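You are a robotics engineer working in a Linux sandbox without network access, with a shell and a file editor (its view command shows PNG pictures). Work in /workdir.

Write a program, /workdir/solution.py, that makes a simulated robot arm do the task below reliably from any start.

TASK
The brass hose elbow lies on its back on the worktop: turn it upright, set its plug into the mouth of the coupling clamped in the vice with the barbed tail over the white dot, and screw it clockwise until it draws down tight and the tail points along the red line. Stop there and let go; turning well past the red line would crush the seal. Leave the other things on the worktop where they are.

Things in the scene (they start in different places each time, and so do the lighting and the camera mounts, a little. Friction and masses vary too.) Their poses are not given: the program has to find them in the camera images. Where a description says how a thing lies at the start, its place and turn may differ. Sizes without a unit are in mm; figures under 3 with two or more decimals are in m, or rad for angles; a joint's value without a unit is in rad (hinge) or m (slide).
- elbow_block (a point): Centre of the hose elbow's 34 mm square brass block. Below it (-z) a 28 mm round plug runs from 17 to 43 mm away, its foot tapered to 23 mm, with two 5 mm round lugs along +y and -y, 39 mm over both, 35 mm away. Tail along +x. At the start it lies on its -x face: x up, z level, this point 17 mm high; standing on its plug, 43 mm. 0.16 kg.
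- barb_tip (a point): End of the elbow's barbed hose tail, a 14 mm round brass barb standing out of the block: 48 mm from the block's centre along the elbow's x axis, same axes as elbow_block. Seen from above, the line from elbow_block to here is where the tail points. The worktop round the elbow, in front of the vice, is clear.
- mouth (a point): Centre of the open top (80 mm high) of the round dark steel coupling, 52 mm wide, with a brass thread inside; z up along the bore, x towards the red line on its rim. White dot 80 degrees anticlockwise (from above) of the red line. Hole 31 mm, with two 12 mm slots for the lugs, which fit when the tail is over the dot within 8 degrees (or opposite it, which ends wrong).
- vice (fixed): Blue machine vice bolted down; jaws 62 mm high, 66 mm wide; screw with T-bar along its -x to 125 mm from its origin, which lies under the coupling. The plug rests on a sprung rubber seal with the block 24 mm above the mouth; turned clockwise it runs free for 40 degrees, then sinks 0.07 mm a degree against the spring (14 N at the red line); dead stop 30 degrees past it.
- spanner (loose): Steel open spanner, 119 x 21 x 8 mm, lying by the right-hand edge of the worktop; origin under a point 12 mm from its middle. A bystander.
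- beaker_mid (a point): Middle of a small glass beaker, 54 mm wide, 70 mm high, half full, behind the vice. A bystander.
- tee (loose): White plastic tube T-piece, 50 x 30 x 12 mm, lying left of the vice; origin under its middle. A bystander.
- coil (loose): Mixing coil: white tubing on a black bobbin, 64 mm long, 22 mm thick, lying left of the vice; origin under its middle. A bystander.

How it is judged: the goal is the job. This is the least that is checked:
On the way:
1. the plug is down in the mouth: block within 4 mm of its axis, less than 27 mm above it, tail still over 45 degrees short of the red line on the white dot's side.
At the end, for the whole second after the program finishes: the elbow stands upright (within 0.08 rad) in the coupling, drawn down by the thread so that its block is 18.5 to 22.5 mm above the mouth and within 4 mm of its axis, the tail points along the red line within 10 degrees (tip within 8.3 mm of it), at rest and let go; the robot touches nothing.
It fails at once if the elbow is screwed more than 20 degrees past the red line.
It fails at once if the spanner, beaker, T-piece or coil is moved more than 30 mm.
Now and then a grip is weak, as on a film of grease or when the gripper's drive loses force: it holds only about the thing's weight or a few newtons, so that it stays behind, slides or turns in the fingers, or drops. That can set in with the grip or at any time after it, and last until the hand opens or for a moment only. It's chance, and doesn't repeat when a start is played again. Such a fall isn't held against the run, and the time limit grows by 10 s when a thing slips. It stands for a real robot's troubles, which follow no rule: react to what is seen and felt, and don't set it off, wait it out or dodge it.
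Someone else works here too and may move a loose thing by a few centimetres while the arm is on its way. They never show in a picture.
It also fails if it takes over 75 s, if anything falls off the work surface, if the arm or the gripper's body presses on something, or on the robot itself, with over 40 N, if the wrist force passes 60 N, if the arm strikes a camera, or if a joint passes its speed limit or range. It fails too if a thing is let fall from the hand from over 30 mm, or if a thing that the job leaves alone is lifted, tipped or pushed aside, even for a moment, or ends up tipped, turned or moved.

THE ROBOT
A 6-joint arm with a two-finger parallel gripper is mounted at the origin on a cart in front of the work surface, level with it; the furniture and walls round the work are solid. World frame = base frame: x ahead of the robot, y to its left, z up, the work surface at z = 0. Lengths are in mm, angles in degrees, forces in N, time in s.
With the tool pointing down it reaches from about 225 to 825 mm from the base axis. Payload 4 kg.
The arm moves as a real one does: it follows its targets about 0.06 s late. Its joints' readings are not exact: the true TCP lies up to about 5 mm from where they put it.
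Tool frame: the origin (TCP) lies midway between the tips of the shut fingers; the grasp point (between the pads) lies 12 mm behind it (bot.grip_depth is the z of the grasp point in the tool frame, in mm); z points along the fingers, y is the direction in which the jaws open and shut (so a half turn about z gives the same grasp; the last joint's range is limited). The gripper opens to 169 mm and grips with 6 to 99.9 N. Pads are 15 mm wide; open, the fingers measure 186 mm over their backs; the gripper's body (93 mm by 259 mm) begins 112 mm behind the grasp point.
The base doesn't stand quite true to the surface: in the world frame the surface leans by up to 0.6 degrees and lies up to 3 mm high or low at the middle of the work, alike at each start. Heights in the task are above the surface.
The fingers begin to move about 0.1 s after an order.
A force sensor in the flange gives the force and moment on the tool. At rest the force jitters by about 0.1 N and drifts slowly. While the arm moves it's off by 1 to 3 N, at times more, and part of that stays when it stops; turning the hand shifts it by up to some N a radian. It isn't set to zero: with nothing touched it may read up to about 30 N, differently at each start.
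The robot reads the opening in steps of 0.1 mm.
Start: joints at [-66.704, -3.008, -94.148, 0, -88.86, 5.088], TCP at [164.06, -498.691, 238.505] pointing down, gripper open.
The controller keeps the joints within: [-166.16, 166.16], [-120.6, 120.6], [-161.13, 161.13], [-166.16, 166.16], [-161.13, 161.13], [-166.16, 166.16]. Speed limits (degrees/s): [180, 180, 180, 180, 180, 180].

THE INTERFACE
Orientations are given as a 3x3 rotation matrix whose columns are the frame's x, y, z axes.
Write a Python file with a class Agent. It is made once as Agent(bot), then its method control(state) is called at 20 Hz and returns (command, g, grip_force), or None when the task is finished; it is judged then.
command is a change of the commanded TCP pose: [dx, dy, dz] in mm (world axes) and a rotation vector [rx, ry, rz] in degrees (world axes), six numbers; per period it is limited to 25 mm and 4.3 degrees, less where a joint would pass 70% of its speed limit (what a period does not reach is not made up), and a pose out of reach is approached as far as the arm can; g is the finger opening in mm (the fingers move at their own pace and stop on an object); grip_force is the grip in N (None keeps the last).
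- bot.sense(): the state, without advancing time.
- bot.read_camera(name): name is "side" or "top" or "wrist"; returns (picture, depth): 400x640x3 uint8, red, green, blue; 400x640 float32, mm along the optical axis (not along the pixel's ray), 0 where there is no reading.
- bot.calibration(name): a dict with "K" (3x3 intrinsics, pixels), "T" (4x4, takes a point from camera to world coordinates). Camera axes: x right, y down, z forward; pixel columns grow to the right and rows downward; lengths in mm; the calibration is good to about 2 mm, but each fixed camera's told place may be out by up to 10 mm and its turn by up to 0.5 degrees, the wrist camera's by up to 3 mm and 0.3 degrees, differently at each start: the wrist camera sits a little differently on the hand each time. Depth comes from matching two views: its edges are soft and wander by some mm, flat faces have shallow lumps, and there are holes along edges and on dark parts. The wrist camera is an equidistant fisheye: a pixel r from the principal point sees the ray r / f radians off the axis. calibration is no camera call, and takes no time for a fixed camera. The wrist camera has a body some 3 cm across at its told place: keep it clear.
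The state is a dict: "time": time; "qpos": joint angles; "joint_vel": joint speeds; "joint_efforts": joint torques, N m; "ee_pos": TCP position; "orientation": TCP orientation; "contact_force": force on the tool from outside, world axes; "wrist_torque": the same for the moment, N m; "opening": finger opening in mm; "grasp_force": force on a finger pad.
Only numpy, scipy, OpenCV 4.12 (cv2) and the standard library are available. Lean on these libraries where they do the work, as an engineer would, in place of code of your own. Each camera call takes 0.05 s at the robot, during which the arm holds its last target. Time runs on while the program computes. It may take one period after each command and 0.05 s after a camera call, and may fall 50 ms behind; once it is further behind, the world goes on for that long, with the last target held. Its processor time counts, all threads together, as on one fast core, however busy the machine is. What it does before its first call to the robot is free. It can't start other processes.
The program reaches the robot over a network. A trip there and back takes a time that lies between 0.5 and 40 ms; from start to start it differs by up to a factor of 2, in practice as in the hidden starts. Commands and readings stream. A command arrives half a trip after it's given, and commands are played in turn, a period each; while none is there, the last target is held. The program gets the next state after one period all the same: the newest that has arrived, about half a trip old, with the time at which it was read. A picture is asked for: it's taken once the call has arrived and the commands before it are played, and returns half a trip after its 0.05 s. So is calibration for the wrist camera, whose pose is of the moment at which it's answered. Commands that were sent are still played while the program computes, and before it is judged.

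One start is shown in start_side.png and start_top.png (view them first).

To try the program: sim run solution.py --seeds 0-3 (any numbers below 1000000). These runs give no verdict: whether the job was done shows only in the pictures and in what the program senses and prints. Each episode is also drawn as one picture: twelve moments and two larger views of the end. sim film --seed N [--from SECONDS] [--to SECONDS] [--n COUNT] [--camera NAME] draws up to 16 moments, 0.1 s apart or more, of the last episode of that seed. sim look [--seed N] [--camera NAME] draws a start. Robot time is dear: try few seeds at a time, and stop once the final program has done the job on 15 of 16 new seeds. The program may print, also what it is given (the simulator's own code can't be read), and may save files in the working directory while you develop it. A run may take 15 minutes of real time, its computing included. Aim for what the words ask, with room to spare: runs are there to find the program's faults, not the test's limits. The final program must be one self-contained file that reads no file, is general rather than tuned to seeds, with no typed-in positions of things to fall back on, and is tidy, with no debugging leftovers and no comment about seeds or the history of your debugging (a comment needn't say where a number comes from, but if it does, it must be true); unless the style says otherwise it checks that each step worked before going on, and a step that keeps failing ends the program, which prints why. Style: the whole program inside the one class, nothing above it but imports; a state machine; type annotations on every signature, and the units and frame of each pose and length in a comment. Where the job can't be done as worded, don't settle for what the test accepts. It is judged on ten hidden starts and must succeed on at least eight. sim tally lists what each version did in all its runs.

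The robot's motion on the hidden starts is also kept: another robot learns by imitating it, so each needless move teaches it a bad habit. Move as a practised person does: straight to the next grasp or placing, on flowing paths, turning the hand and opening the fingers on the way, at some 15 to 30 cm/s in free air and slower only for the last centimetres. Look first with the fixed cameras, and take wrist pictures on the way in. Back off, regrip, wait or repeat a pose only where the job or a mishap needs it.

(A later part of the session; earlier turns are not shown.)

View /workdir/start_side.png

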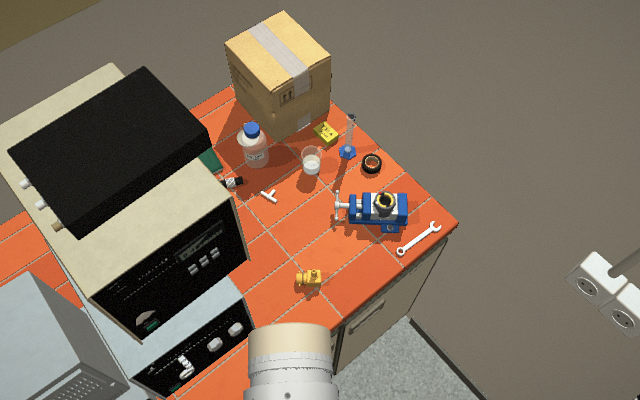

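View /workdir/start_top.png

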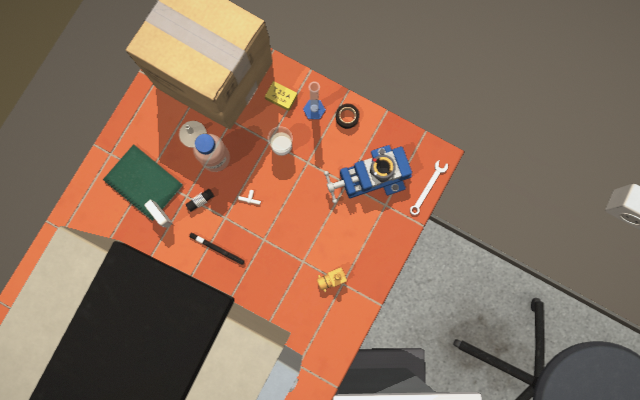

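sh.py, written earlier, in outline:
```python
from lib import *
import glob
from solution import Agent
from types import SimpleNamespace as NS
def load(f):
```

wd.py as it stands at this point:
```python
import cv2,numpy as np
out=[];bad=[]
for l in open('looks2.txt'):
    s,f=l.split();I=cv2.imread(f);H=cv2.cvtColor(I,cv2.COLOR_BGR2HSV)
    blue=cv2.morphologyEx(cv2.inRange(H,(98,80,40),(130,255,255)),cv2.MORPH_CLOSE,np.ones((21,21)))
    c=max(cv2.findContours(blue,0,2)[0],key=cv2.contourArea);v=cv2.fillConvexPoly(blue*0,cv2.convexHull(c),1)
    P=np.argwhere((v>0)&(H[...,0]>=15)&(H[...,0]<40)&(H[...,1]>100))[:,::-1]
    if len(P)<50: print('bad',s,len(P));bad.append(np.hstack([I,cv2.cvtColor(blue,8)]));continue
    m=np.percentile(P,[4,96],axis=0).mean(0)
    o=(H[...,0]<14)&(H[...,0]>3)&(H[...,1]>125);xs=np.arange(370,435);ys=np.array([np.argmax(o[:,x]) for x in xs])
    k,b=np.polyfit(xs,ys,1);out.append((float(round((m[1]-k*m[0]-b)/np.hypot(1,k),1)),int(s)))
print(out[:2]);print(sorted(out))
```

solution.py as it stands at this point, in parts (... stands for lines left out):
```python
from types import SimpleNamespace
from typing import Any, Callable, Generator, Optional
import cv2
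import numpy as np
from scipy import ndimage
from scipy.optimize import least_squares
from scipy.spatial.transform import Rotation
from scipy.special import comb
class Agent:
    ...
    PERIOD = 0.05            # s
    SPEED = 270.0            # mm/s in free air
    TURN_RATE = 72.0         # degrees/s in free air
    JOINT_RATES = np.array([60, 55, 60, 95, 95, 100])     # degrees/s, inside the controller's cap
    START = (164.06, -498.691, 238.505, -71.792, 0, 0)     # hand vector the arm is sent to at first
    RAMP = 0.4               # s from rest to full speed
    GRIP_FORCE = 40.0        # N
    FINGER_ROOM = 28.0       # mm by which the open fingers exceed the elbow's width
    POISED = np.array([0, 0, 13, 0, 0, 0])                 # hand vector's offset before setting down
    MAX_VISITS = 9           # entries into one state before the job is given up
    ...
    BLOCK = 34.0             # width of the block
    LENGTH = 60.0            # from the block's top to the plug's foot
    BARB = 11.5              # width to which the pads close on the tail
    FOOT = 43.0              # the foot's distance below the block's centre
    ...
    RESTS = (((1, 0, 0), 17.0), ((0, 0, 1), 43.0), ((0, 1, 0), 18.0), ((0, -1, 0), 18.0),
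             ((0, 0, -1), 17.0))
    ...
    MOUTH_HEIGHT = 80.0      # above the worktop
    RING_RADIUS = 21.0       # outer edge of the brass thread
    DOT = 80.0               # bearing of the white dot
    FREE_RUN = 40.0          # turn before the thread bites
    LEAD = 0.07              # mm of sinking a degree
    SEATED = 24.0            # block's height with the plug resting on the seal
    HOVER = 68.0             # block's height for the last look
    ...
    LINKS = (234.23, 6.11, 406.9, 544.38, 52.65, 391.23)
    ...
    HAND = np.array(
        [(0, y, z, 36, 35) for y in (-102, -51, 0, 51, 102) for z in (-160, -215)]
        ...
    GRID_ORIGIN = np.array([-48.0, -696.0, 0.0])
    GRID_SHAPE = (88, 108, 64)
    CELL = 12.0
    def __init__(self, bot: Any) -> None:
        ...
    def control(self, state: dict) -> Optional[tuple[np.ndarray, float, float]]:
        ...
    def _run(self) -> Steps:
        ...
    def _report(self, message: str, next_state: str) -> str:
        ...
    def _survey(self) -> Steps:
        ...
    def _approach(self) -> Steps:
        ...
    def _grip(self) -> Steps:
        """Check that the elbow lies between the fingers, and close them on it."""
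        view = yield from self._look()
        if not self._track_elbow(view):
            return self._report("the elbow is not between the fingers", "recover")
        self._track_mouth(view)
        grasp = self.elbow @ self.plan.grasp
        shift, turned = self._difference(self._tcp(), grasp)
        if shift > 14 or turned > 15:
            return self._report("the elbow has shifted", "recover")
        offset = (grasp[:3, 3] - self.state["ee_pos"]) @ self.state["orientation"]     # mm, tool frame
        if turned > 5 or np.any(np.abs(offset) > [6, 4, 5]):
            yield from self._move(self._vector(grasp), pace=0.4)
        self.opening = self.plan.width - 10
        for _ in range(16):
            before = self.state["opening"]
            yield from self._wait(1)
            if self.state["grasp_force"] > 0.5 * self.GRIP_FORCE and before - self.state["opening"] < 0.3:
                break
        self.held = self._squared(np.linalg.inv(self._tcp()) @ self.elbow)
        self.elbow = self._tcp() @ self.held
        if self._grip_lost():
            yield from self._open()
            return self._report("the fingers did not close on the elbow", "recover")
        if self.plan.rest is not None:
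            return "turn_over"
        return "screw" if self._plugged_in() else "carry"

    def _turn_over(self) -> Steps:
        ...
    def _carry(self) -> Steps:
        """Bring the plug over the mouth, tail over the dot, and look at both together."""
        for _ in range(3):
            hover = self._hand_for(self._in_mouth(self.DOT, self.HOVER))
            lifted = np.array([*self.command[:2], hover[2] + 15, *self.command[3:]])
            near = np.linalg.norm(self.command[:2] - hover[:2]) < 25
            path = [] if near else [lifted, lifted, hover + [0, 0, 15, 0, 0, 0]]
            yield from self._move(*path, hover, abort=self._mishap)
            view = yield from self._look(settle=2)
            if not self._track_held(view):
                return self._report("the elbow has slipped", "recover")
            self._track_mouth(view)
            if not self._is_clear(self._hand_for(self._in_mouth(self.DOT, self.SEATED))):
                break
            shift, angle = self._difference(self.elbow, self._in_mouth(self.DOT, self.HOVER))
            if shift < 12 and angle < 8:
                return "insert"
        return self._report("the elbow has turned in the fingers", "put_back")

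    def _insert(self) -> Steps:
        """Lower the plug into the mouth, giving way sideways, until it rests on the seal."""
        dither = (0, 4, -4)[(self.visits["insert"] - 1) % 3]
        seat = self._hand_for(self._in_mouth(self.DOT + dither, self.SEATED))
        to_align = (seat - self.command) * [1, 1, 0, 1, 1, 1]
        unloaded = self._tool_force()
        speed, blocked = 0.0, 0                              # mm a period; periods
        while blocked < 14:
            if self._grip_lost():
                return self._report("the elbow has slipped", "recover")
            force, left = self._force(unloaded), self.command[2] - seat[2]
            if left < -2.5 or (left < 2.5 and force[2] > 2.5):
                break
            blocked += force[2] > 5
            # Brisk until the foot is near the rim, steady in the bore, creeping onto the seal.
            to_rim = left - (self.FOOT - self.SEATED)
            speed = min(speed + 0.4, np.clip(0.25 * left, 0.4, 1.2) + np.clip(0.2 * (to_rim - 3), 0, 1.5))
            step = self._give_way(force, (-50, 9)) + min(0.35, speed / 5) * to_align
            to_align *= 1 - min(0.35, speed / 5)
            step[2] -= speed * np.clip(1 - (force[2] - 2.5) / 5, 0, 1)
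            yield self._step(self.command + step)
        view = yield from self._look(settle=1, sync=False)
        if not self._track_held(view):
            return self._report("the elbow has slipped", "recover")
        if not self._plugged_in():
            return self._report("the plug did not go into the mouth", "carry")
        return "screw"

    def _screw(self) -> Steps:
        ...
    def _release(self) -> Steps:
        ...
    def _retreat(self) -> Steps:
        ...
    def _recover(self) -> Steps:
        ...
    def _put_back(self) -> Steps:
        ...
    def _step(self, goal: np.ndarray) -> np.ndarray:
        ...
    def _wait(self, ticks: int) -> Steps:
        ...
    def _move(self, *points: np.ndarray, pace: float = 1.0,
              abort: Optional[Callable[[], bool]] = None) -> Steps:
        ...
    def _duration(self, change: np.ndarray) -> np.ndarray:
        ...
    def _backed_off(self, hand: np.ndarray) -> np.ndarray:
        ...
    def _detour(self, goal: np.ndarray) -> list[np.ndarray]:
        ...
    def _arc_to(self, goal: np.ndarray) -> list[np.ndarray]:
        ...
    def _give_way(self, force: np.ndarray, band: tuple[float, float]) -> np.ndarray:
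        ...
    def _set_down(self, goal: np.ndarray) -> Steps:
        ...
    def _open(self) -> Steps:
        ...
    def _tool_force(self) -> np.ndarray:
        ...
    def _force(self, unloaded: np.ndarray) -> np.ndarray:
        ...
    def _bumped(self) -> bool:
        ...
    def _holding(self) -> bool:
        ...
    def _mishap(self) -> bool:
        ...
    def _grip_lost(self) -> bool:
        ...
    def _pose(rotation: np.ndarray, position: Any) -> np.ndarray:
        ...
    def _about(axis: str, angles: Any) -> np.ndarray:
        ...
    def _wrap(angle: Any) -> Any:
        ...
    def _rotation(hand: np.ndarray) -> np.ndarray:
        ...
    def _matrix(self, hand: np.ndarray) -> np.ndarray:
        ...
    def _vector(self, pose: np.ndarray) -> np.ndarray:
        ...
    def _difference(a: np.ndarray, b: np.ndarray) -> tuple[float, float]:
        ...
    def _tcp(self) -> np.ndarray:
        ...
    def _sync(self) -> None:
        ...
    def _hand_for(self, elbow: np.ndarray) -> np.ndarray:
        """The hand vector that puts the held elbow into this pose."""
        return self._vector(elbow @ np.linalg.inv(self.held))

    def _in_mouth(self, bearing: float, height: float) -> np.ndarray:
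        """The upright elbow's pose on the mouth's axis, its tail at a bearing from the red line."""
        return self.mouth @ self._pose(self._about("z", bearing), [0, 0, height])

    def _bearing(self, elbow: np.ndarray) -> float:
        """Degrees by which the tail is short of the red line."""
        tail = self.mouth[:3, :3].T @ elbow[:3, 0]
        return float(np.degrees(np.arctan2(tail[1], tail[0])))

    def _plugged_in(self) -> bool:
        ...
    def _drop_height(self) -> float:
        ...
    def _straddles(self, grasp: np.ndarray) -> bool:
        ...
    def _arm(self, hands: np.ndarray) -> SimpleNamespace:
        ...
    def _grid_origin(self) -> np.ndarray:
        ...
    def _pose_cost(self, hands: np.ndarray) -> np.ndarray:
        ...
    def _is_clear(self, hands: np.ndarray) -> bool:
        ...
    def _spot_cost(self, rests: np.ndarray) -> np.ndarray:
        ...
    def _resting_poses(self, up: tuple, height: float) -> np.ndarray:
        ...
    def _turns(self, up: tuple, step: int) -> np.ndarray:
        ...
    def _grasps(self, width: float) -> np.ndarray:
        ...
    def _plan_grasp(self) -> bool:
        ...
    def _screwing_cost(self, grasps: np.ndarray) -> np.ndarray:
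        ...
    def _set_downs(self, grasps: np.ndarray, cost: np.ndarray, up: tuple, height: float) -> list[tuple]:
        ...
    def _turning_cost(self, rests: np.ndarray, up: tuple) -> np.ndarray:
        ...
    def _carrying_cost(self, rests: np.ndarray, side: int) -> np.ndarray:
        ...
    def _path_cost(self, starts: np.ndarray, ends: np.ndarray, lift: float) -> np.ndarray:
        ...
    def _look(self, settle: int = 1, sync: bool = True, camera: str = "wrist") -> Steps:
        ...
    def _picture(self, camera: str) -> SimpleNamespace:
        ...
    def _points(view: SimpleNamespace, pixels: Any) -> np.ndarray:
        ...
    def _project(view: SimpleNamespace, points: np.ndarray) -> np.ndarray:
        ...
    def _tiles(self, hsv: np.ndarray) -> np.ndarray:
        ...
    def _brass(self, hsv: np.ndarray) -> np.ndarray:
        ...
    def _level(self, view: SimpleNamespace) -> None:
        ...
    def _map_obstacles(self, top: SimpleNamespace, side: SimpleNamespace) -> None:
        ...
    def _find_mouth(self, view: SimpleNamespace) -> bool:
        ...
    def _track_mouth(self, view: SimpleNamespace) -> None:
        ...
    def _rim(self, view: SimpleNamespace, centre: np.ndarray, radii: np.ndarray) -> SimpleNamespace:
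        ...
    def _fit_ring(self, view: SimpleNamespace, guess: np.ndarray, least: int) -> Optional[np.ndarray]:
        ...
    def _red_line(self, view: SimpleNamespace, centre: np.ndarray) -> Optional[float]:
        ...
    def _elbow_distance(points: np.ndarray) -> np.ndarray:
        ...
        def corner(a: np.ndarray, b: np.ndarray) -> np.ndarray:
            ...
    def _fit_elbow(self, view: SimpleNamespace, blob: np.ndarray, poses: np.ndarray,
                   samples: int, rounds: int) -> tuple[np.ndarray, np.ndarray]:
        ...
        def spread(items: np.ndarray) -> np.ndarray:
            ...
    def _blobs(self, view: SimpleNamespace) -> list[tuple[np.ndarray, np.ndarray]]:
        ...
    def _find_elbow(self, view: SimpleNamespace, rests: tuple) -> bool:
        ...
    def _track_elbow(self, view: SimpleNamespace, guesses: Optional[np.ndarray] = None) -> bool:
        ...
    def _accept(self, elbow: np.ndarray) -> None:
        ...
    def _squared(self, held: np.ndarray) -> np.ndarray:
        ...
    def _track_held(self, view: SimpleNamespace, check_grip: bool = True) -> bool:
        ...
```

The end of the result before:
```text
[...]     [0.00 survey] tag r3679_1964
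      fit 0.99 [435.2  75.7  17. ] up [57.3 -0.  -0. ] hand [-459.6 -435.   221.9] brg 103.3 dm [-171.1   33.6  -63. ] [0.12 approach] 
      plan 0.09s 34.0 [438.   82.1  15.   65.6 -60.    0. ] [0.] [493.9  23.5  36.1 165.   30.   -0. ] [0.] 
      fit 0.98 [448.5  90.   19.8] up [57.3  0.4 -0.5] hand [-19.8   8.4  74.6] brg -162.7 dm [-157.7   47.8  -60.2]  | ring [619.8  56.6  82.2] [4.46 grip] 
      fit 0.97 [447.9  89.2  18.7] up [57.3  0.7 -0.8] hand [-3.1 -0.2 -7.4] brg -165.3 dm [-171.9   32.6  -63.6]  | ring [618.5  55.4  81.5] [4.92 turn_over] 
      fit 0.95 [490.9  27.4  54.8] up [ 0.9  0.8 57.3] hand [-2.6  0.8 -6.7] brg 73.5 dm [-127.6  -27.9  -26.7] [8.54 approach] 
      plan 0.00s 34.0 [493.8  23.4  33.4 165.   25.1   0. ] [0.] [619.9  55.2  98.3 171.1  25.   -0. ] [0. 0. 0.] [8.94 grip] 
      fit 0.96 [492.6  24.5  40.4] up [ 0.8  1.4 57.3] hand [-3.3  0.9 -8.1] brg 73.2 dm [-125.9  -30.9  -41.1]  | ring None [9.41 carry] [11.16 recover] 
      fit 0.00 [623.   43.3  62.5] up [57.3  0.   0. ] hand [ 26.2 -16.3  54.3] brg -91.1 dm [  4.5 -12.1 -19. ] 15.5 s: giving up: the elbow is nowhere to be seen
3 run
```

```bash
cd /workdir; python3 - <<'E'
from sh import *
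I=[]
for f in sorted(glob.glob('data/r3679_1964_*.pic'))[-6:]:
    A,v,p=load(f);im=v.image[...,::-1].copy();m=A._brass(v.hsv).astype('u1');cv2.drawContours(im,cv2.findContours(m,1,1)[0],-1,(0,255,0));I.append(im)
    print(p['cam'],[(b.sum(),m) for b,m in A._blobs(v)],p['elbow'][:3,3])
cv2.imwrite('a.png',np.vstack([np.hstack(I[:3]),np.hstack(I[3:])]))
E
```

View /workdir/a.png

```text
wrist [(np.int64(1270), array([625.25,  45.99,  75.03])), (np.int64(2462), array([810.5 , 273.41,  15.57]))] [492.62  24.51  40.45]
wrist [(np.int64(1104), array([798.23, 270.84,  18.64]))] [492.62  24.51  40.45]
top [(np.int64(393), array([925.5 , 440.47, 227.73])), (np.int64(572), array([801.5 , 255.02,  15.74]))] [492.62  24.51  40.45]
side [(np.int64(306), array([967.48, 448.18, 229.95])), (np.int64(381), array([810.31, 266.76,  18.13]))] [492.62  24.51  40.45]
top [(np.int64(418), array([925.25, 440.25, 227.59])), (np.int64(571), array([801.24, 254.96,  16.55]))] [492.62  24.51  40.45]
side [(np.int64(381), array([811.51, 267.28,  17.02]))] [492.62  24.51  40.45]
```

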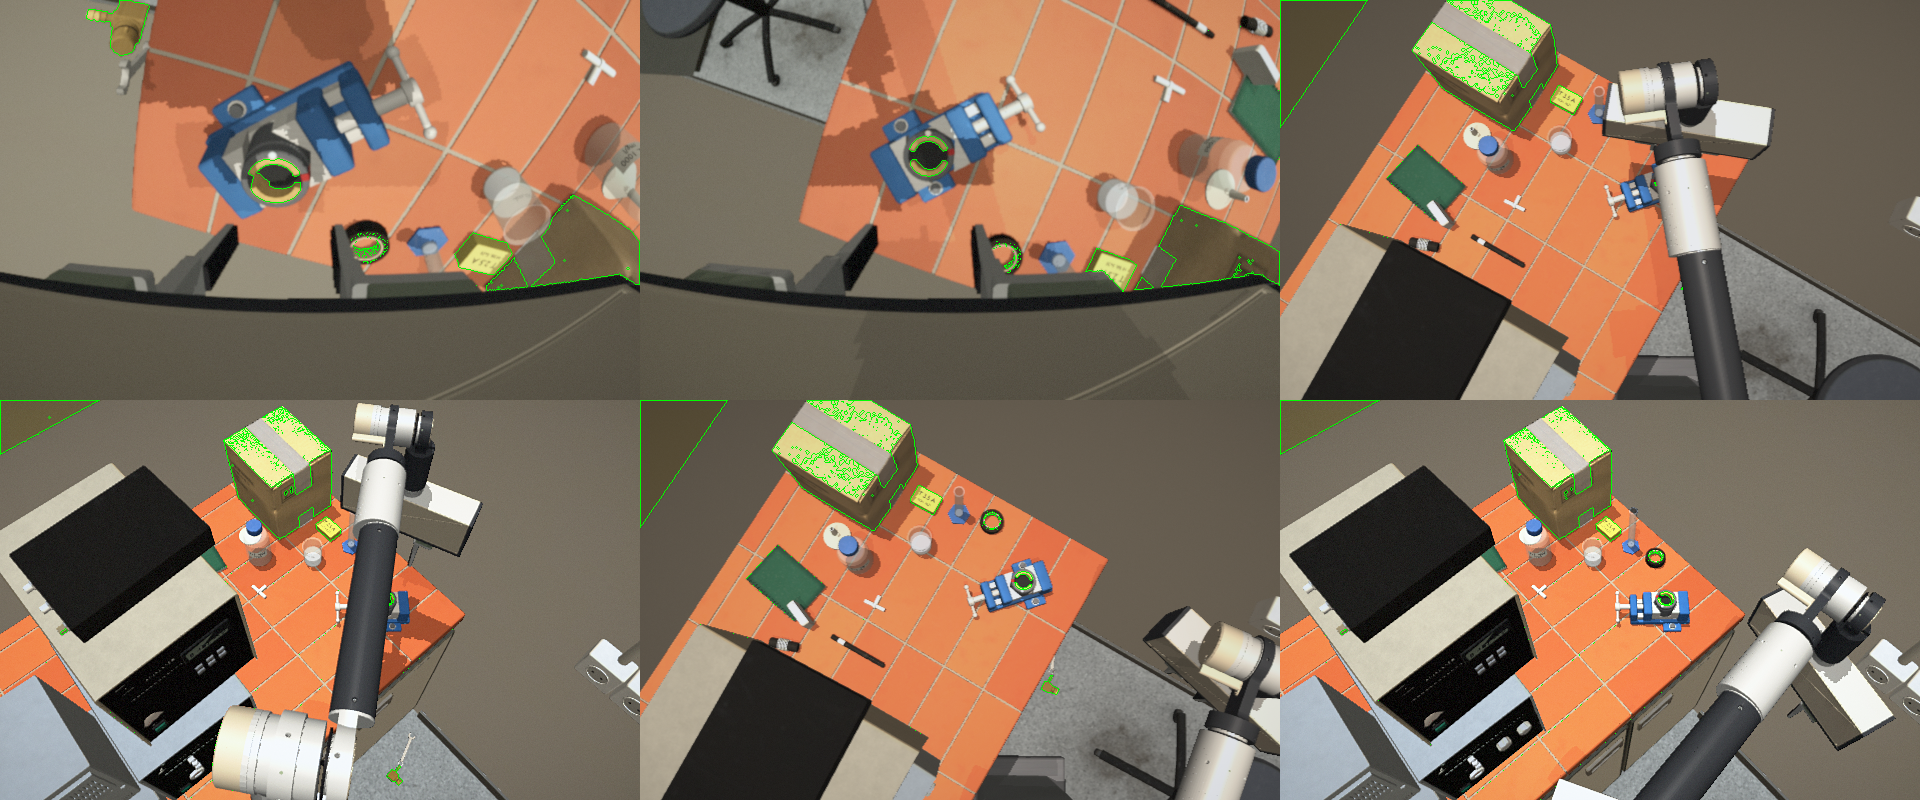

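```bash
cd /workdir; python3 - <<'E'
s=open('solution.py').read()
def R(a,b):
    global s
    assert s.count(a)==1,(s.count(a),a)
    s=s.replace(a,b)
def S(a,b,new):
    global s
    i=s.index(a);j=s.index(b,i);s=s[:i]+new+s[j:]
R('''            if self.state["grasp_force"] > 0.5 * self.GRIP_FORCE and before - self.state["opening"] < 0.3:
''','''            if self.state["grasp_force"] > 1 and before - self.state["opening"] < 0.3:
''')
R('''        if self.plan.rest is not None:
            return "turn_over"''','''        if self.state["grasp_force"] < 0.25 * self.GRIP_FORCE:
            yield from self._open()
            return self._report("the grip is too weak to hold the elbow", "grip")
        if self.plan.rest is not None:
            return "turn_over"''')
R('''            hover = self._hand_for(self._in_mouth(self.DOT, self.HOVER))
            lifted =''','''            hover = self._hover()
            lifted =''')
R("near = np.linalg.norm(self.command[:2] - hover[:2]) < 25\n            path = [] if near else [lifted, lifted, hover + [0, 0, 15, 0, 0, 0]]",
  "near = np.linalg.norm(self.command[:2] - hover[:2]) < 45\n            straight_up = np.array([*self.command[:2], hover[2], *self.command[3:]])\n            path = [straight_up] * 2 if near else [lifted, lifted, hover + [0, 0, 15, 0, 0, 0]]")
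R('''            shift, angle = self._difference(self.elbow, self._in_mouth(self.DOT, self.HOVER))
            if shift < 12 and angle < 8:''','''            shift, angle = self._difference(self._tcp(), self._matrix(self._hover()))
            if shift < 14 and angle < 8:''')
R('''        to_align = (seat''','''        if np.linalg.norm(seat[:2] - self.command[:2]) > 9:
            over = seat + [0, 0, self.FOOT - self.SEATED + 9, 0, 0, 0]
            yield from self._move(over + [0, 0, 12, 0, 0, 0], over, pace=0.5, abort=self._mishap)
        to_align = (seat''')
R('''    def _bearing(''','''    def _hover(self) -> np.ndarray:
        """The hand vector for the look over the mouth, held back if the elbow would hide the ring."""
        elbow = self._in_mouth(self.DOT, self.HOVER)
        hand = self._hand_for(elbow)
        camera = (self._matrix(hand) @ self.mount)[:3, 3] - self.mouth[:3, 3]      # mm, world axes
        forward = self._about("z", hand[3])[:, 0]
        share = self.HOVER / camera[2]
        hand[:3] -= forward * np.clip((self.BLOCK / 2 - share * camera @ forward) / (1 - share), 0, 35)
        return hand

    def _bearing(''')
open('solution.py','w').write(s)
E
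python3 - <<'E'
import cv2,numpy as np
from solution import Agent
res=[]
for l in open('looks2.txt'):
    sd,f=l.split();I=cv2.imread(f);H=cv2.cvtColor(I,cv2.COLOR_BGR2HSV);A=Agent(None)
    for _ in range(2):A.brass_hue=min(H[A._tiles(H)][:,0].mean()+4.5,16)
    m=A._brass(H).astype('u1');m=cv2.morphologyEx(m,3,np.ones((3,3)));m=cv2.morphologyEx(m,2,np.ones((3,3)))
    n,lab,st,c=cv2.connectedComponentsWithStats(m)
    res.append((max([int(st[i,4]) for i in range(1,n) if 300<c[i,0]<430 and 205<c[i,1]<320]+[0]),sd,round(A.brass_hue,1)))
res.sort();print(res[:5],res[-5:])
E
cat solution.py
```

```text
[(396, '34', np.float64(13.4)), (399, '54', np.float64(13.3)), (399, '6', np.float64(13.2)), (403, '12', np.float64(13.7)), (403, '63', np.float64(12.7))] [(433, '45', np.float64(13.0)), (436, '11', np.float64(12.9)), (436, '55', np.float64(13.1)), (438, '7', np.float64(13.0)), (459, '17', np.float64(12.8))]
from types import SimpleNamespace
from typing import Any, Callable, Generator, Optional

import cv2
import numpy as np
from scipy import ndimage
from scipy.optimize import least_squares
from scipy.spatial.transform import Rotation
from scipy.special import comb


class Agent:
    """Stands the hose elbow on its plug, takes it from above and screws it into the coupling.

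    Units are mm, degrees, N and s. A "pose" is a 4x4 matrix; a "hand vector" is the TCP's
    [x, y, z, yaw, pitch, roll] in the world frame, with all angles zero for a tool pointing
    down and its x axis ahead. Poses are in the world frame unless a comment says otherwise.

    Each state is a generator that yields one motion command a period and returns the name
    of the next state:
        survey -> approach -> grip -> turn_over -> approach -> grip -> carry -> insert
               -> screw -> release -> retreat
    and a mishap leads through recover or put_back back to approach.
    """

    Steps = Generator[np.ndarray, None, Any]

    PERIOD = 0.05            # s
    SPEED = 270.0            # mm/s in free air
    TURN_RATE = 72.0         # degrees/s in free air
    JOINT_RATES = np.array([60, 55, 60, 95, 95, 100])     # degrees/s, inside the controller's cap
    START = (164.06, -498.691, 238.505, -71.792, 0, 0)     # hand vector the arm is sent to at first
    RAMP = 0.4               # s from rest to full speed
    GRIP_FORCE = 40.0        # N
    FINGER_ROOM = 28.0       # mm by which the open fingers exceed the elbow's width
    POISED = np.array([0, 0, 13, 0, 0, 0])                 # hand vector's offset before setting down
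    MAX_VISITS = 9           # entries into one state before the job is given up

    # Elbow, mm in its own frame.
    BLOCK = 34.0             # width of the block
    LENGTH = 60.0            # from the block's top to the plug's foot
    BARB = 11.5              # width to which the pads close on the tail
    FOOT = 43.0              # the foot's distance below the block's centre
    # Resting on the worktop: (the elbow's axis that points up, height of the block's centre).
    RESTS = (((1, 0, 0), 17.0), ((0, 0, 1), 43.0), ((0, 1, 0), 18.0), ((0, -1, 0), 18.0),
             ((0, 0, -1), 17.0))

    # Coupling: mm and degrees in the mouth's frame (x along the red line, z up).
    MOUTH_HEIGHT = 80.0      # above the worktop
    RING_RADIUS = 21.0       # outer edge of the brass thread
    DOT = 80.0               # bearing of the white dot
    FREE_RUN = 40.0          # turn before the thread bites
    LEAD = 0.07              # mm of sinking a degree
    SEATED = 24.0            # block's height with the plug resting on the seal
    HOVER = 68.0             # block's height for the last look

    # Arm, mm: shoulder height and side offset, upper arm, forearm, wrist side offset, wrist to TCP.
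    LINKS = (234.23, 6.11, 406.9, 544.38, 52.65, 391.23)
    # Spheres that cover the hand, mm in the tool frame: x, y, z, radius, clearance wanted.
    HAND = np.array(
        [(0, y, z, 36, 35) for y in (-102, -51, 0, 51, 102) for z in (-160, -215)]
        + [(x, y, -128, 5, 30) for x in (-28, 28) for y in (-125, -60, 0, 60, 125)]
        + [(-42, 0, -142, 24, 25), (75, 25, -224, 24, 35), (0, 0, -275, 28, 35), (0, 0, -335, 28, 35)]
        + [(0, y, z, 1, wanted) for y in (-36, 36) for z, wanted in ((-8, 9), (-40, 17), (-80, 17))], float)
    # Obstacle grid, mm in the world frame.
    GRID_ORIGIN = np.array([-48.0, -696.0, 0.0])
    GRID_SHAPE = (88, 108, 64)
    CELL = 12.0

    def __init__(self, bot: Any) -> None:
        self.bot = bot
        self.state: dict = {}
        self.command = np.array(self.START)      # hand vector last commanded
        self.opening = 169.0                     # finger opening commanded, mm
        self.mount = np.eye(4)                   # wrist camera in the tool frame
        self.rays: dict[str, np.ndarray] = {}    # per camera: each pixel's ray at unit depth
        self.brass_hue = 15.0                    # OpenCV hue that parts brass from the tiles
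        self.free_space = np.zeros(0)            # grid: mm to the nearest obstacle
        self.free_table = np.zeros(0)            # grid: mm to the end of the bare worktop
        self.mapped_mouth = np.zeros(3)          # where the mouth lies in those grids, mm
        self.clear_patch = np.zeros(2)           # where the elbow was first seen, mm
        self.lookalikes: list[np.ndarray] = []   # middles of other brass-coloured things, mm
        self.usual_force = np.zeros(3)           # slow mean of the force reading, N, tool frame
        self.mouth = np.eye(4)
        self.elbow = np.eye(4)
        self.held = np.eye(4)                    # elbow in the tool frame
        self.plan = SimpleNamespace()
        self.visits: dict[str, int] = {}
        self.machine = self._run()

    def control(self, state: dict) -> Optional[tuple[np.ndarray, float, float]]:
        self.state = state
        step = next(self.machine, None)
        self.usual_force += 0.15 * (self._tool_force() - self.usual_force)
        return None if step is None else (step, self.opening, self.GRIP_FORCE)

    # ------------------------------------------------------------------ state machine

    def _run(self) -> Steps:
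        states: dict[str, Callable[[], Agent.Steps]] = {
            "survey": self._survey, "approach": self._approach, "grip": self._grip,
            "turn_over": self._turn_over, "carry": self._carry, "insert": self._insert,
            "screw": self._screw, "release": self._release, "retreat": self._retreat,
            "recover": self._recover, "put_back": self._put_back}
        name = "survey"
        while name != "end":
            self.visits[name] = self.visits.get(name, 0) + 1
            if self.visits[name] > self.MAX_VISITS:
                name = self._report(f"giving up: the step '{name}' keeps failing", "end")
            else:
                name = yield from states[name]()

    def _report(self, message: str, next_state: str) -> str:
        print(f"{self.state['time']:.1f} s: {message}")
        return next_state

    def _survey(self) -> Steps:
        """Find the obstacles, the coupling and the elbow with the fixed cameras."""
        top, side = self._picture("top"), self._picture("side")
        self.mount = np.linalg.inv(self._tcp()) @ self.bot.calibration("wrist")["T"]
        self._sync()
        sightings = []
        for view in (side, top):
            self._level(view)
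            if self._find_mouth(view):
                sightings.append((view, self.mouth[:3, 3].copy()))
        # The two cameras are made to agree on the mouth.
        for view, position in sightings:
            self.mouth[:3, 3] = self.mapped_mouth = sightings[-1][1]
            view.pose[:3, 3] += self.mapped_mouth - position
        if sightings and any(self._find_elbow(view, self.RESTS[:1]) for view in (top, side)):
            self.clear_patch = self.elbow[:2, 3].copy()
            self.lookalikes = [middle for _, middle in self._blobs(top) if min(
                np.linalg.norm(middle - pose[:3, 3]) for pose in (self.elbow, self.mouth)) > 80]
            self._map_obstacles(top, side)
            return "approach"
        yield from self._wait(4)
        return self._report("the coupling or the elbow is not to be seen", "survey")

    def _approach(self) -> Steps:
        """Plan the next grasp and bring the open hand round the elbow, looking at it on the way."""
        if not self._plan_grasp():
            return self._report("giving up: no grasp is clear of the obstacles", "end")
        self.opening = max(self.plan.width, self.BLOCK) + self.FINGER_ROOM
        grasp = self._vector(self.elbow @ self.plan.grasp)
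        if self._straddles(grasp):
            yield from self._move(grasp)
            return "grip"
        standoff = self._backed_off(grasp)
        yield from self._move(*(self._detour(standoff) if self.visits["approach"] > 1 else ()), standoff)
        view = yield from self._look()
        if not self._track_elbow(view) and not self._find_elbow(view, self.RESTS):
            return self._report("the elbow is not where it was seen", "recover")
        self._track_mouth(view)
        shift, turned = self._difference(self._matrix(grasp), self.elbow @ self.plan.grasp)
        if (shift > 25 or turned > 10) and not self._plan_grasp():
            return self._report("giving up: no grasp is clear of the obstacles", "end")
        shift, turned = self._difference(self._matrix(grasp), self.elbow @ self.plan.grasp)
        if shift > 70 or turned > 30:
            return self._report("the elbow has been moved", "approach")
        self.opening = max(self.plan.width, self.BLOCK) + self.FINGER_ROOM
        grasp = self._vector(self.elbow @ self.plan.grasp)
        lined_up = grasp + 0.75 * (self._backed_off(grasp) - grasp)
        if not (yield from self._move(lined_up, lined_up, grasp, pace=0.55, abort=self._bumped)):
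            return self._report("the fingers met something on the way in", "recover")
        return "grip"

    def _grip(self) -> Steps:
        """Check that the elbow lies between the fingers, and close them on it."""
        view = yield from self._look()
        if not self._track_elbow(view):
            return self._report("the elbow is not between the fingers", "recover")
        self._track_mouth(view)
        grasp = self.elbow @ self.plan.grasp
        shift, turned = self._difference(self._tcp(), grasp)
        if shift > 14 or turned > 15:
            return self._report("the elbow has shifted", "recover")
        offset = (grasp[:3, 3] - self.state["ee_pos"]) @ self.state["orientation"]     # mm, tool frame
        if turned > 5 or np.any(np.abs(offset) > [6, 4, 5]):
            yield from self._move(self._vector(grasp), pace=0.4)
        self.opening = self.plan.width - 10
        for _ in range(16):
            before = self.state["opening"]
            yield from self._wait(1)
            if self.state["grasp_force"] > 1 and before - self.state["opening"] < 0.3:
                break
        self.held = self._squared(np.linalg.inv(self._tcp()) @ self.elbow)
        self.elbow = self._tcp() @ self.held
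        if self._grip_lost():
            yield from self._open()
            return self._report("the fingers did not close on the elbow", "recover")
        if self.state["grasp_force"] < 0.25 * self.GRIP_FORCE:
            yield from self._open()
            return self._report("the grip is too weak to hold the elbow", "grip")
        if self.plan.rest is not None:
            return "turn_over"
        return "screw" if self._plugged_in() else "carry"

    def _turn_over(self) -> Steps:
        """Lift the elbow, turn it a quarter turn, set it down on the worktop and open the hand."""
        goal = self._hand_for(self.plan.rest)
        path = self._arc_to(goal)
        for _ in range(3):
            yield from self._move(*path, goal + self.POISED, abort=self._mishap)
            view = yield from self._look()
            if not self._track_held(view):
                return self._report("the elbow has slipped", "recover")
            goal, path = self._hand_for(self.plan.rest), []
            if not self._is_clear(goal):
                break
            shift, angle = self._difference(self._matrix(goal), self._tcp())
            if shift < 30 and angle < 7:
                yield from self._set_down(goal)
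                return "approach"
        return self._report("the elbow has turned in the fingers", "put_back")

    def _carry(self) -> Steps:
        """Bring the plug over the mouth, tail over the dot, and look at both together."""
        for _ in range(3):
            hover = self._hover()
            lifted = np.array([*self.command[:2], hover[2] + 15, *self.command[3:]])
            near = np.linalg.norm(self.command[:2] - hover[:2]) < 45
            straight_up = np.array([*self.command[:2], hover[2], *self.command[3:]])
            path = [straight_up] * 2 if near else [lifted, lifted, hover + [0, 0, 15, 0, 0, 0]]
            yield from self._move(*path, hover, abort=self._mishap)
            view = yield from self._look(settle=2)
            if not self._track_held(view):
                return self._report("the elbow has slipped", "recover")
            self._track_mouth(view)
            if not self._is_clear(self._hand_for(self._in_mouth(self.DOT, self.SEATED))):
                break
            shift, angle = self._difference(self._tcp(), self._matrix(self._hover()))
            if shift < 14 and angle < 8:
                return "insert"
        return self._report("the elbow has turned in the fingers", "put_back")

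    def _insert(self) -> Steps:
        """Lower the plug into the mouth, giving way sideways, until it rests on the seal."""
        dither = (0, 4, -4)[(self.visits["insert"] - 1) % 3]
        seat = self._hand_for(self._in_mouth(self.DOT + dither, self.SEATED))
        if np.linalg.norm(seat[:2] - self.command[:2]) > 9:
            over = seat + [0, 0, self.FOOT - self.SEATED + 9, 0, 0, 0]
            yield from self._move(over + [0, 0, 12, 0, 0, 0], over, pace=0.5, abort=self._mishap)
        to_align = (seat - self.command) * [1, 1, 0, 1, 1, 1]
        unloaded = self._tool_force()
        speed, blocked = 0.0, 0                              # mm a period; periods
        while blocked < 14:
            if self._grip_lost():
                return self._report("the elbow has slipped", "recover")
            force, left = self._force(unloaded), self.command[2] - seat[2]
            if left < -2.5 or (left < 2.5 and force[2] > 2.5):
                break
            blocked += force[2] > 5
            # Brisk until the foot is near the rim, steady in the bore, creeping onto the seal.
            to_rim = left - (self.FOOT - self.SEATED)
            speed = min(speed + 0.4, np.clip(0.25 * left, 0.4, 1.2) + np.clip(0.2 * (to_rim - 3), 0, 1.5))
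            step = self._give_way(force, (-50, 9)) + min(0.35, speed / 5) * to_align
            to_align *= 1 - min(0.35, speed / 5)
            step[2] -= speed * np.clip(1 - (force[2] - 2.5) / 5, 0, 1)
            yield self._step(self.command + step)
        view = yield from self._look(settle=1, sync=False)
        if not self._track_held(view):
            return self._report("the elbow has slipped", "recover")
        if not self._plugged_in():
            return self._report("the plug did not go into the mouth", "carry")
        return "screw"

    def _screw(self) -> Steps:
        """Turn the elbow about its plug to the red line, or as far as there is room for the hand."""
        start, stop = self._bearing(self.elbow), 0.0
< truncated lines 272-832 >
...2.morphologyEx(blue, cv2.MORPH_OPEN, np.ones((2, 2), np.uint8))
        blue = cv2.dilate(blue, cv2.getStructuringElement(cv2.MORPH_ELLIPSE, (27, 27)))
        outlines = cv2.findContours(blue, cv2.RETR_EXTERNAL, cv2.CHAIN_APPROX_SIMPLE)[0]
        if not outlines:
            return False
        vice = cv2.fillConvexPoly(np.zeros_like(blue), cv2.convexHull(max(outlines, key=cv2.contourArea)), 1)
        ring = (vice > 0) & self._brass(view.hsv)
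        heights = view.rays @ view.pose[2, :3] * view.depth + view.pose[2, 3]
        rays = view.rays[ring & (heights > 45)] @ view.pose[:3, :3].T
        if len(rays) < 30:
            return False
        points = view.pose[:3, 3] + rays * ((self.MOUTH_HEIGHT - view.pose[2, 3]) / rays[:, 2:])
        # Each brass point votes for the centres from which it would lie on the ring.
        centres = np.median(points, axis=0) + 3 * (np.indices((25, 25, 1)).reshape(3, -1).T - [12, 12, 0])
        votes = np.abs(np.linalg.norm(points - centres[:, None], axis=2) - self.RING_RADIUS + 3) < 4
        centre = self._fit_ring(view, centres[votes.sum(1).argmax()], 80)
        bearing = None if centre is None else self._red_line(view, centre)
        if bearing is not None:
            self.mouth = self._pose(self._about("z", bearing), centre)
        return bearing is not None

    def _track_mouth(self, view: SimpleNamespace) -> None:
        """Refine the mouth's place in a wrist picture, if that looks down on it with the elbow out of it."""
        sight = view.pose[:3, 3] - self.mouth[:3, 3]
        empty = np.linalg.norm(self.elbow[:3, 3] - self.mouth[:3, 3]) > self.HOVER - 14
        if empty and sight[2] > 0.35 * np.linalg.norm(sight):
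            centre = self._fit_ring(view, self.mouth[:3, 3], 22)
            if centre is not None:
                self.mouth[:3, 3] = centre

    def _rim(self, view: SimpleNamespace, centre: np.ndarray, radii: np.ndarray) -> SimpleNamespace:
        """The picture on circles (mm) round a point of the rim's plane, a row every 2 degrees."""
        angles = np.radians(np.arange(0, 360, 2))
        spokes = np.stack([np.cos(angles), np.sin(angles), 0 * angles], 1)
        points = centre + spokes[:, None] * radii[:, None]
        pixels = self._project(view, points)
        colour = cv2.remap(view.image, pixels, None, cv2.INTER_LINEAR)
        depth = cv2.remap(view.depth, pixels, None, cv2.INTER_NEAREST)
        expected = (points - view.pose[:3, 3]) @ view.pose[:3, 2]
        rise = (1 - depth / expected) * (view.pose[2, 3] - centre[2])
        return SimpleNamespace(spokes=spokes, colour=colour.astype(float),
                               brass=self._brass(cv2.cvtColor(colour, cv2.COLOR_RGB2HSV)),
                               rise=np.where(depth > 0, rise, np.nan))

    def _fit_ring(self, view: SimpleNamespace, guess: np.ndarray, least: int) -> Optional[np.ndarray]:
        """The ring's centre (world, mm) from its outer edge, if at least so many spokes agree on it."""
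        centre = guess.copy()
        for reach in (18.0, 7.0, 3.0):
            radii = self.RING_RADIUS + np.arange(-reach, reach, 0.25)
            rim = self._rim(view, centre, radii)
            hidden = ndimage.binary_dilation(rim.rise > 14, np.ones((3, 9)))
            brass = rim.brass & ~hidden
            outer = len(radii) - 1 - np.argmax(brass[:, ::-1], axis=1)
            seen = brass.any(1) & (outer < len(radii) - 3)
            seen &= ~hidden[np.arange(len(outer)), np.minimum(outer + 2, len(radii) - 1)]
            if seen.sum() < least:
                return None
            edge = centre[:2] + rim.spokes[seen, :2] * (radii[outer[seen], None] + 0.125)
            fit = least_squares(lambda c: np.linalg.norm(edge - c, axis=1) - self.RING_RADIUS,
                                centre[:2], loss="cauchy", f_scale=reach / 8)
            centre[:2] = fit.x
            rise = self._rim(view, centre, np.arange(18.0, 23.0)).rise
            rise = rise[np.abs(rise) < 10]
            if view.fisheye and len(rise) > 100:
                ray = centre - view.pose[:3, 3]
                centre += ray * np.median(rise) / ray[2]
        on_edge = np.sum(np.abs(fit.fun) < (0.7 if view.fisheye else 1.5))
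        return centre if on_edge >= least else None

    def _red_line(self, view: SimpleNamespace, centre: np.ndarray) -> Optional[float]:
        """World bearing of the red line, from the line itself and from the ring's two slots."""
        angles = np.arange(0, 360, 2.0)
        colour = self._rim(view, centre, np.arange(22.0, 24.6, 0.5)).colour.mean(1)
        redness = (colour[:, 0] - colour[:, 1:].max(1)) / (colour[:, 0] + 10)
        if redness.max() < 0.3:
            return None
        peak = angles[redness.argmax()]
        apart = self._wrap(angles - peak)
        weight = np.clip(redness - redness.max() / 2, 0, None) * (np.abs(apart) < 20)
        red = peak + np.average(apart, weights=weight)
        # The slots lie square to the dot.
        apart = self._wrap(2 * (angles - red - self.DOT - 90)) / 2
        gaps = (1 - self._rim(view, centre, np.arange(18.5, 20.1, 0.5)).brass.mean(1)) * (np.abs(apart) < 30)
        error = np.average(apart, weights=gaps + 1e-9)
        return float(red + error / 2 if abs(error) < 6 else red)

    # ------------------------------------------------------------------ seeing the elbow

    @staticmethod
    def _elbow_distance(points: np.ndarray) -> np.ndarray:
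        """Signed distance (mm) from points in the elbow's frame to its surface."""
        x, y, z = points[..., 0], points[..., 1], points[..., 2]

        def corner(a: np.ndarray, b: np.ndarray) -> np.ndarray:
            return np.sqrt(np.maximum(a, 0) ** 2 + np.maximum(b, 0) ** 2) + np.minimum(np.maximum(a, b), 0)

        block = corner(corner(np.abs(x) - 15, np.abs(y) - 15), np.abs(z) - 15) - 2
        taper = np.clip(-z - 38, 0, 5) / 2
        plug = corner(np.sqrt(x * x + y * y) - 14 + taper, np.abs(z + 25) - 18)
        lugs = np.sqrt(x * x + (z + 35) ** 2 + np.maximum(np.abs(y) - 17, 0) ** 2) - 2.5
        tail = corner(np.sqrt(y * y + z * z) - 6.3, np.abs(x - 28) - 20)
        return np.minimum(np.minimum(block, plug), np.minimum(lugs, tail))

    def _fit_elbow(self, view: SimpleNamespace, blob: np.ndarray, poses: np.ndarray,
                   samples: int, rounds: int) -> tuple[np.ndarray, np.ndarray]:
        """Fit N poses to a blob's outline and depth; returns them and the share that each explains.

        A ray through the outline grazes the elbow, and a depth point lies on it. A fixed camera
        is too coarse for height and tilt, so there the elbow is kept resting as it is given.
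        """
        def spread(items: np.ndarray) -> np.ndarray:
            return items[np.linspace(0, len(items) - 1, samples).astype(int)]

        mask = blob.astype(np.uint8)
        outline = np.vstack(cv2.findContours(mask, cv2.RETR_EXTERNAL, cv2.CHAIN_APPROX_NONE)[0])
        rays = view.rays[outline[:, 0, 1], outline[:, 0, 0]] @ view.pose[:3, :3].T
        rays /= np.linalg.norm(rays, axis=1, keepdims=True)
        surface = self._points(view, cv2.erode(mask, np.ones((5, 5), np.uint8)) > 0)
        eye, mouth = view.pose[:3, 3], self.mouth[:3, 3]
        # The coupling's brass ring runs into the elbow's outline, so that part is left out.
        off_ring = np.linalg.norm(np.cross(rays, mouth - eye), axis=1) > self.RING_RADIUS + 3
        above_ring = (np.linalg.norm(surface - mouth, axis=1) > 28) | (surface[:, 2] > mouth[2] + 5)
        if min(off_ring.sum(), above_ring.sum()) < 20:
            return poses, np.zeros(len(poses))
        rays, surface = spread(rays[off_ring]), spread(surface[above_ring])
        pixel = np.linalg.norm(surface.mean(0) - eye) / view.k[0, 0]          # mm
        noise = np.repeat([0.3 + 0.6 * pixel, 1.5 if view.fisheye else 8.0], samples)
        damping = np.diag([0.3, 0.3, 0.3, 200, 200, 200] if view.fisheye else [0.1, 0.1, 1e6, 1e9, 1e9, 50])
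        poses = poses.copy()
        for slack in np.maximum(np.geomspace(8, 0.7, rounds), 1):
            r, position = poses[:, :3, :3], poses[:, None, :3, 3]
            start, heading = (eye - position) @ r, rays @ r
            along = -np.sum(start * heading, axis=2, keepdims=True)
            for offsets in (np.arange(-44, 45, 5.5), np.arange(-4, 4.1, 1.0)):
                probes = start[:, None] + (along + offsets)[..., None] * heading[:, :, None]
                along = along + offsets[self._elbow_distance(probes.astype(np.float32)).argmin(2), None]
            local = np.concatenate([start + along * heading, (surface - position) @ r], axis=1)
            distance = self._elbow_distance(local[:, :, None] + 0.2 * np.vstack([np.eye(3), -np.eye(3)]))
            normal = (distance[..., :3] - distance[..., 3:]) / 0.4 @ r.transpose(0, 2, 1)
            normal[:, :samples] -= np.sum(normal[:, :samples] * rays, axis=2, keepdims=True) * rays
            error = distance.mean(2)
            error[:, :samples] += 0.6 * pixel
            jacobian = np.concatenate([normal, np.cross(local @ r.transpose(0, 2, 1), normal)], axis=2)
            weight = 1 / (noise * slack) ** 2 / (1 + (error / (1.5 * noise * slack)) ** 2) ** 2
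            weighted = (jacobian * weight[..., None]).transpose(0, 2, 1)
            step = np.linalg.solve(weighted @ jacobian + damping / slack ** 2, weighted @ error[..., None])[..., 0]
            poses[:, :3, 3] += step[:, :3]
            poses[:, :3, :3] = Rotation.from_rotvec(step[:, 3:]).as_matrix() @ r
        return poses, np.mean(1 / (1 + (error / (2 * noise)) ** 4), axis=1)

    def _blobs(self, view: SimpleNamespace) -> list[tuple[np.ndarray, np.ndarray]]:
        """Brass patches of about the elbow's size: each one's mask and middle (world, mm)."""
        brass = self._brass(view.hsv).astype(np.uint8)
        brass = cv2.morphologyEx(brass, cv2.MORPH_CLOSE, np.ones((3, 3), np.uint8))
        brass = cv2.morphologyEx(brass, cv2.MORPH_OPEN, np.ones((3, 3), np.uint8))
        _, labels, stats, _ = cv2.connectedComponentsWithStats(brass)
        blobs = []
        for label in 1 + np.flatnonzero(stats[1:, cv2.CC_STAT_AREA] > 120):
            blob = labels == label
            points = self._points(view, cv2.erode(blob.astype(np.uint8), np.ones((5, 5), np.uint8)) > 0)
            if len(points) > 30:
                middle = np.median(points, axis=0)
                pixel = np.linalg.norm(middle - view.pose[:3, 3]) / view.k[0, 0]      # mm
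                if 700 < stats[label, cv2.CC_STAT_AREA] * pixel ** 2 < 4500 and middle[2] > 0:
                    blobs.append((blob, middle))
        return blobs

    def _find_elbow(self, view: SimpleNamespace, rests: tuple) -> bool:
        """Search a picture for the elbow, resting in any of these ways at any turn."""
        best_share, best_pose = 0.72 if view.fisheye else 0.9, None
        for blob, middle in self._blobs(view):
            if middle[2] > self.MOUTH_HEIGHT + 80 or any(
                    np.linalg.norm(middle - other) < 55 for other in self.lookalikes):
                continue
            sight = (middle - view.pose[:3, 3]) / np.linalg.norm(middle - view.pose[:3, 3])
            guesses = []
            for up, height in rests:
                turns = self._turns(up, 45)
                inside = middle + sight * (12 if view.fisheye else (height + 5 - middle[2]) / sight[2])
                positions = inside - turns @ [3, 0, -9]
                if not view.fisheye:
                    positions[:, 2] = height
                guesses.append(self._pose(turns, positions))
            poses, shares = self._fit_elbow(view, blob, np.concatenate(guesses), 36, 8)
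            poses, shares = self._fit_elbow(view, blob, poses[np.argsort(-shares)[:3]], 100, 8)
            if shares.max() > best_share:
                best_share, best_pose = shares.max(), poses[shares.argmax()]
        if best_pose is not None:
            self._accept(best_pose)
        return best_pose is not None

    def _track_elbow(self, view: SimpleNamespace, guesses: Optional[np.ndarray] = None) -> bool:
        """Refine the elbow's pose in a wrist picture, from the last pose or from N guesses."""
        loose = guesses is None
        guesses = self.elbow[None] if loose else guesses
        blobs = [(np.linalg.norm(middle - guesses[0, :3, 3]), blob, middle) for blob, middle in self._blobs(view)]
        distance, blob, middle = min(blobs, key=lambda item: item[0], default=(np.inf, None, None))
        if distance > 75:
            return False
        poses, shares = self._fit_elbow(view, blob, guesses, 130, 12)
        if shares.max() < 0.78:
            sight = (middle - view.pose[:3, 3]) / np.linalg.norm(middle - view.pose[:3, 3])
            moved = self._pose(guesses[:, :3, :3], middle + 14 * sight)
            poses, shares = map(np.concatenate, zip((poses, shares), self._fit_elbow(view, blob, moved, 130, 12)))
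        if shares.max() < 0.7:
            return False
        self.elbow = poses[shares.argmax()]
        if loose:
            self._accept(self.elbow)
        return True

    def _accept(self, elbow: np.ndarray) -> None:
        """Take this as the loose elbow's pose, levelled if it rests flat on its back or its plug."""
        self.elbow = elbow.copy()
        axis = 0 if elbow[2, 0] > elbow[2, 2] else 2
        if elbow[2, axis] > np.cos(np.radians(4)):
            level = Rotation.align_vectors([[0, 0, 1]], [elbow[:3, axis]])[0].as_matrix()
            self.elbow[:3, :3] = level @ elbow[:3, :3]

    def _squared(self, held: np.ndarray) -> np.ndarray:
        """The elbow's pose in the tool frame with the gripped faces, or the barb, flat on the pads."""
        axis = held[:3, 0 if self.plan.width == self.BARB else np.abs(held[1, :3]).argmax()]
        wanted = axis * ([1, 0, 1] if self.plan.width == self.BARB else [0, 1, 0])
        return self._pose(Rotation.align_vectors([wanted], [axis])[0].as_matrix() @ held[:3, :3], held[:3, 3])

    def _track_held(self, view: SimpleNamespace, check_grip: bool = True) -> bool:
        """See how the elbow sits in the fingers, in which it may have slid or turned."""
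        tcp = self._tcp()
        self.elbow = tcp @ self.held
        for swings in ([0], [-90, -60, -30, 30, 60, 90]):
            turned = self._about("y", swings) @ self.held[:3, :3]
            if self._track_elbow(view, tcp @ self._pose(turned, self.held[:3, 3])):
                break
        else:
            return False
        held = np.linalg.inv(tcp) @ self.elbow
        if np.linalg.norm(held[:3, 3] - self.held[:3, 3]) > 30 or (check_grip and self._grip_lost()):
            return False
        # A small turn is the fit's own error. After a slip the pads still hold the faces square.
        if self._difference(held, self.held)[1] < 5:
            held[:3, :3] = self.held[:3, :3]
        self.held = self._squared(held)
        self.elbow = tcp @ self.held
        return True
```

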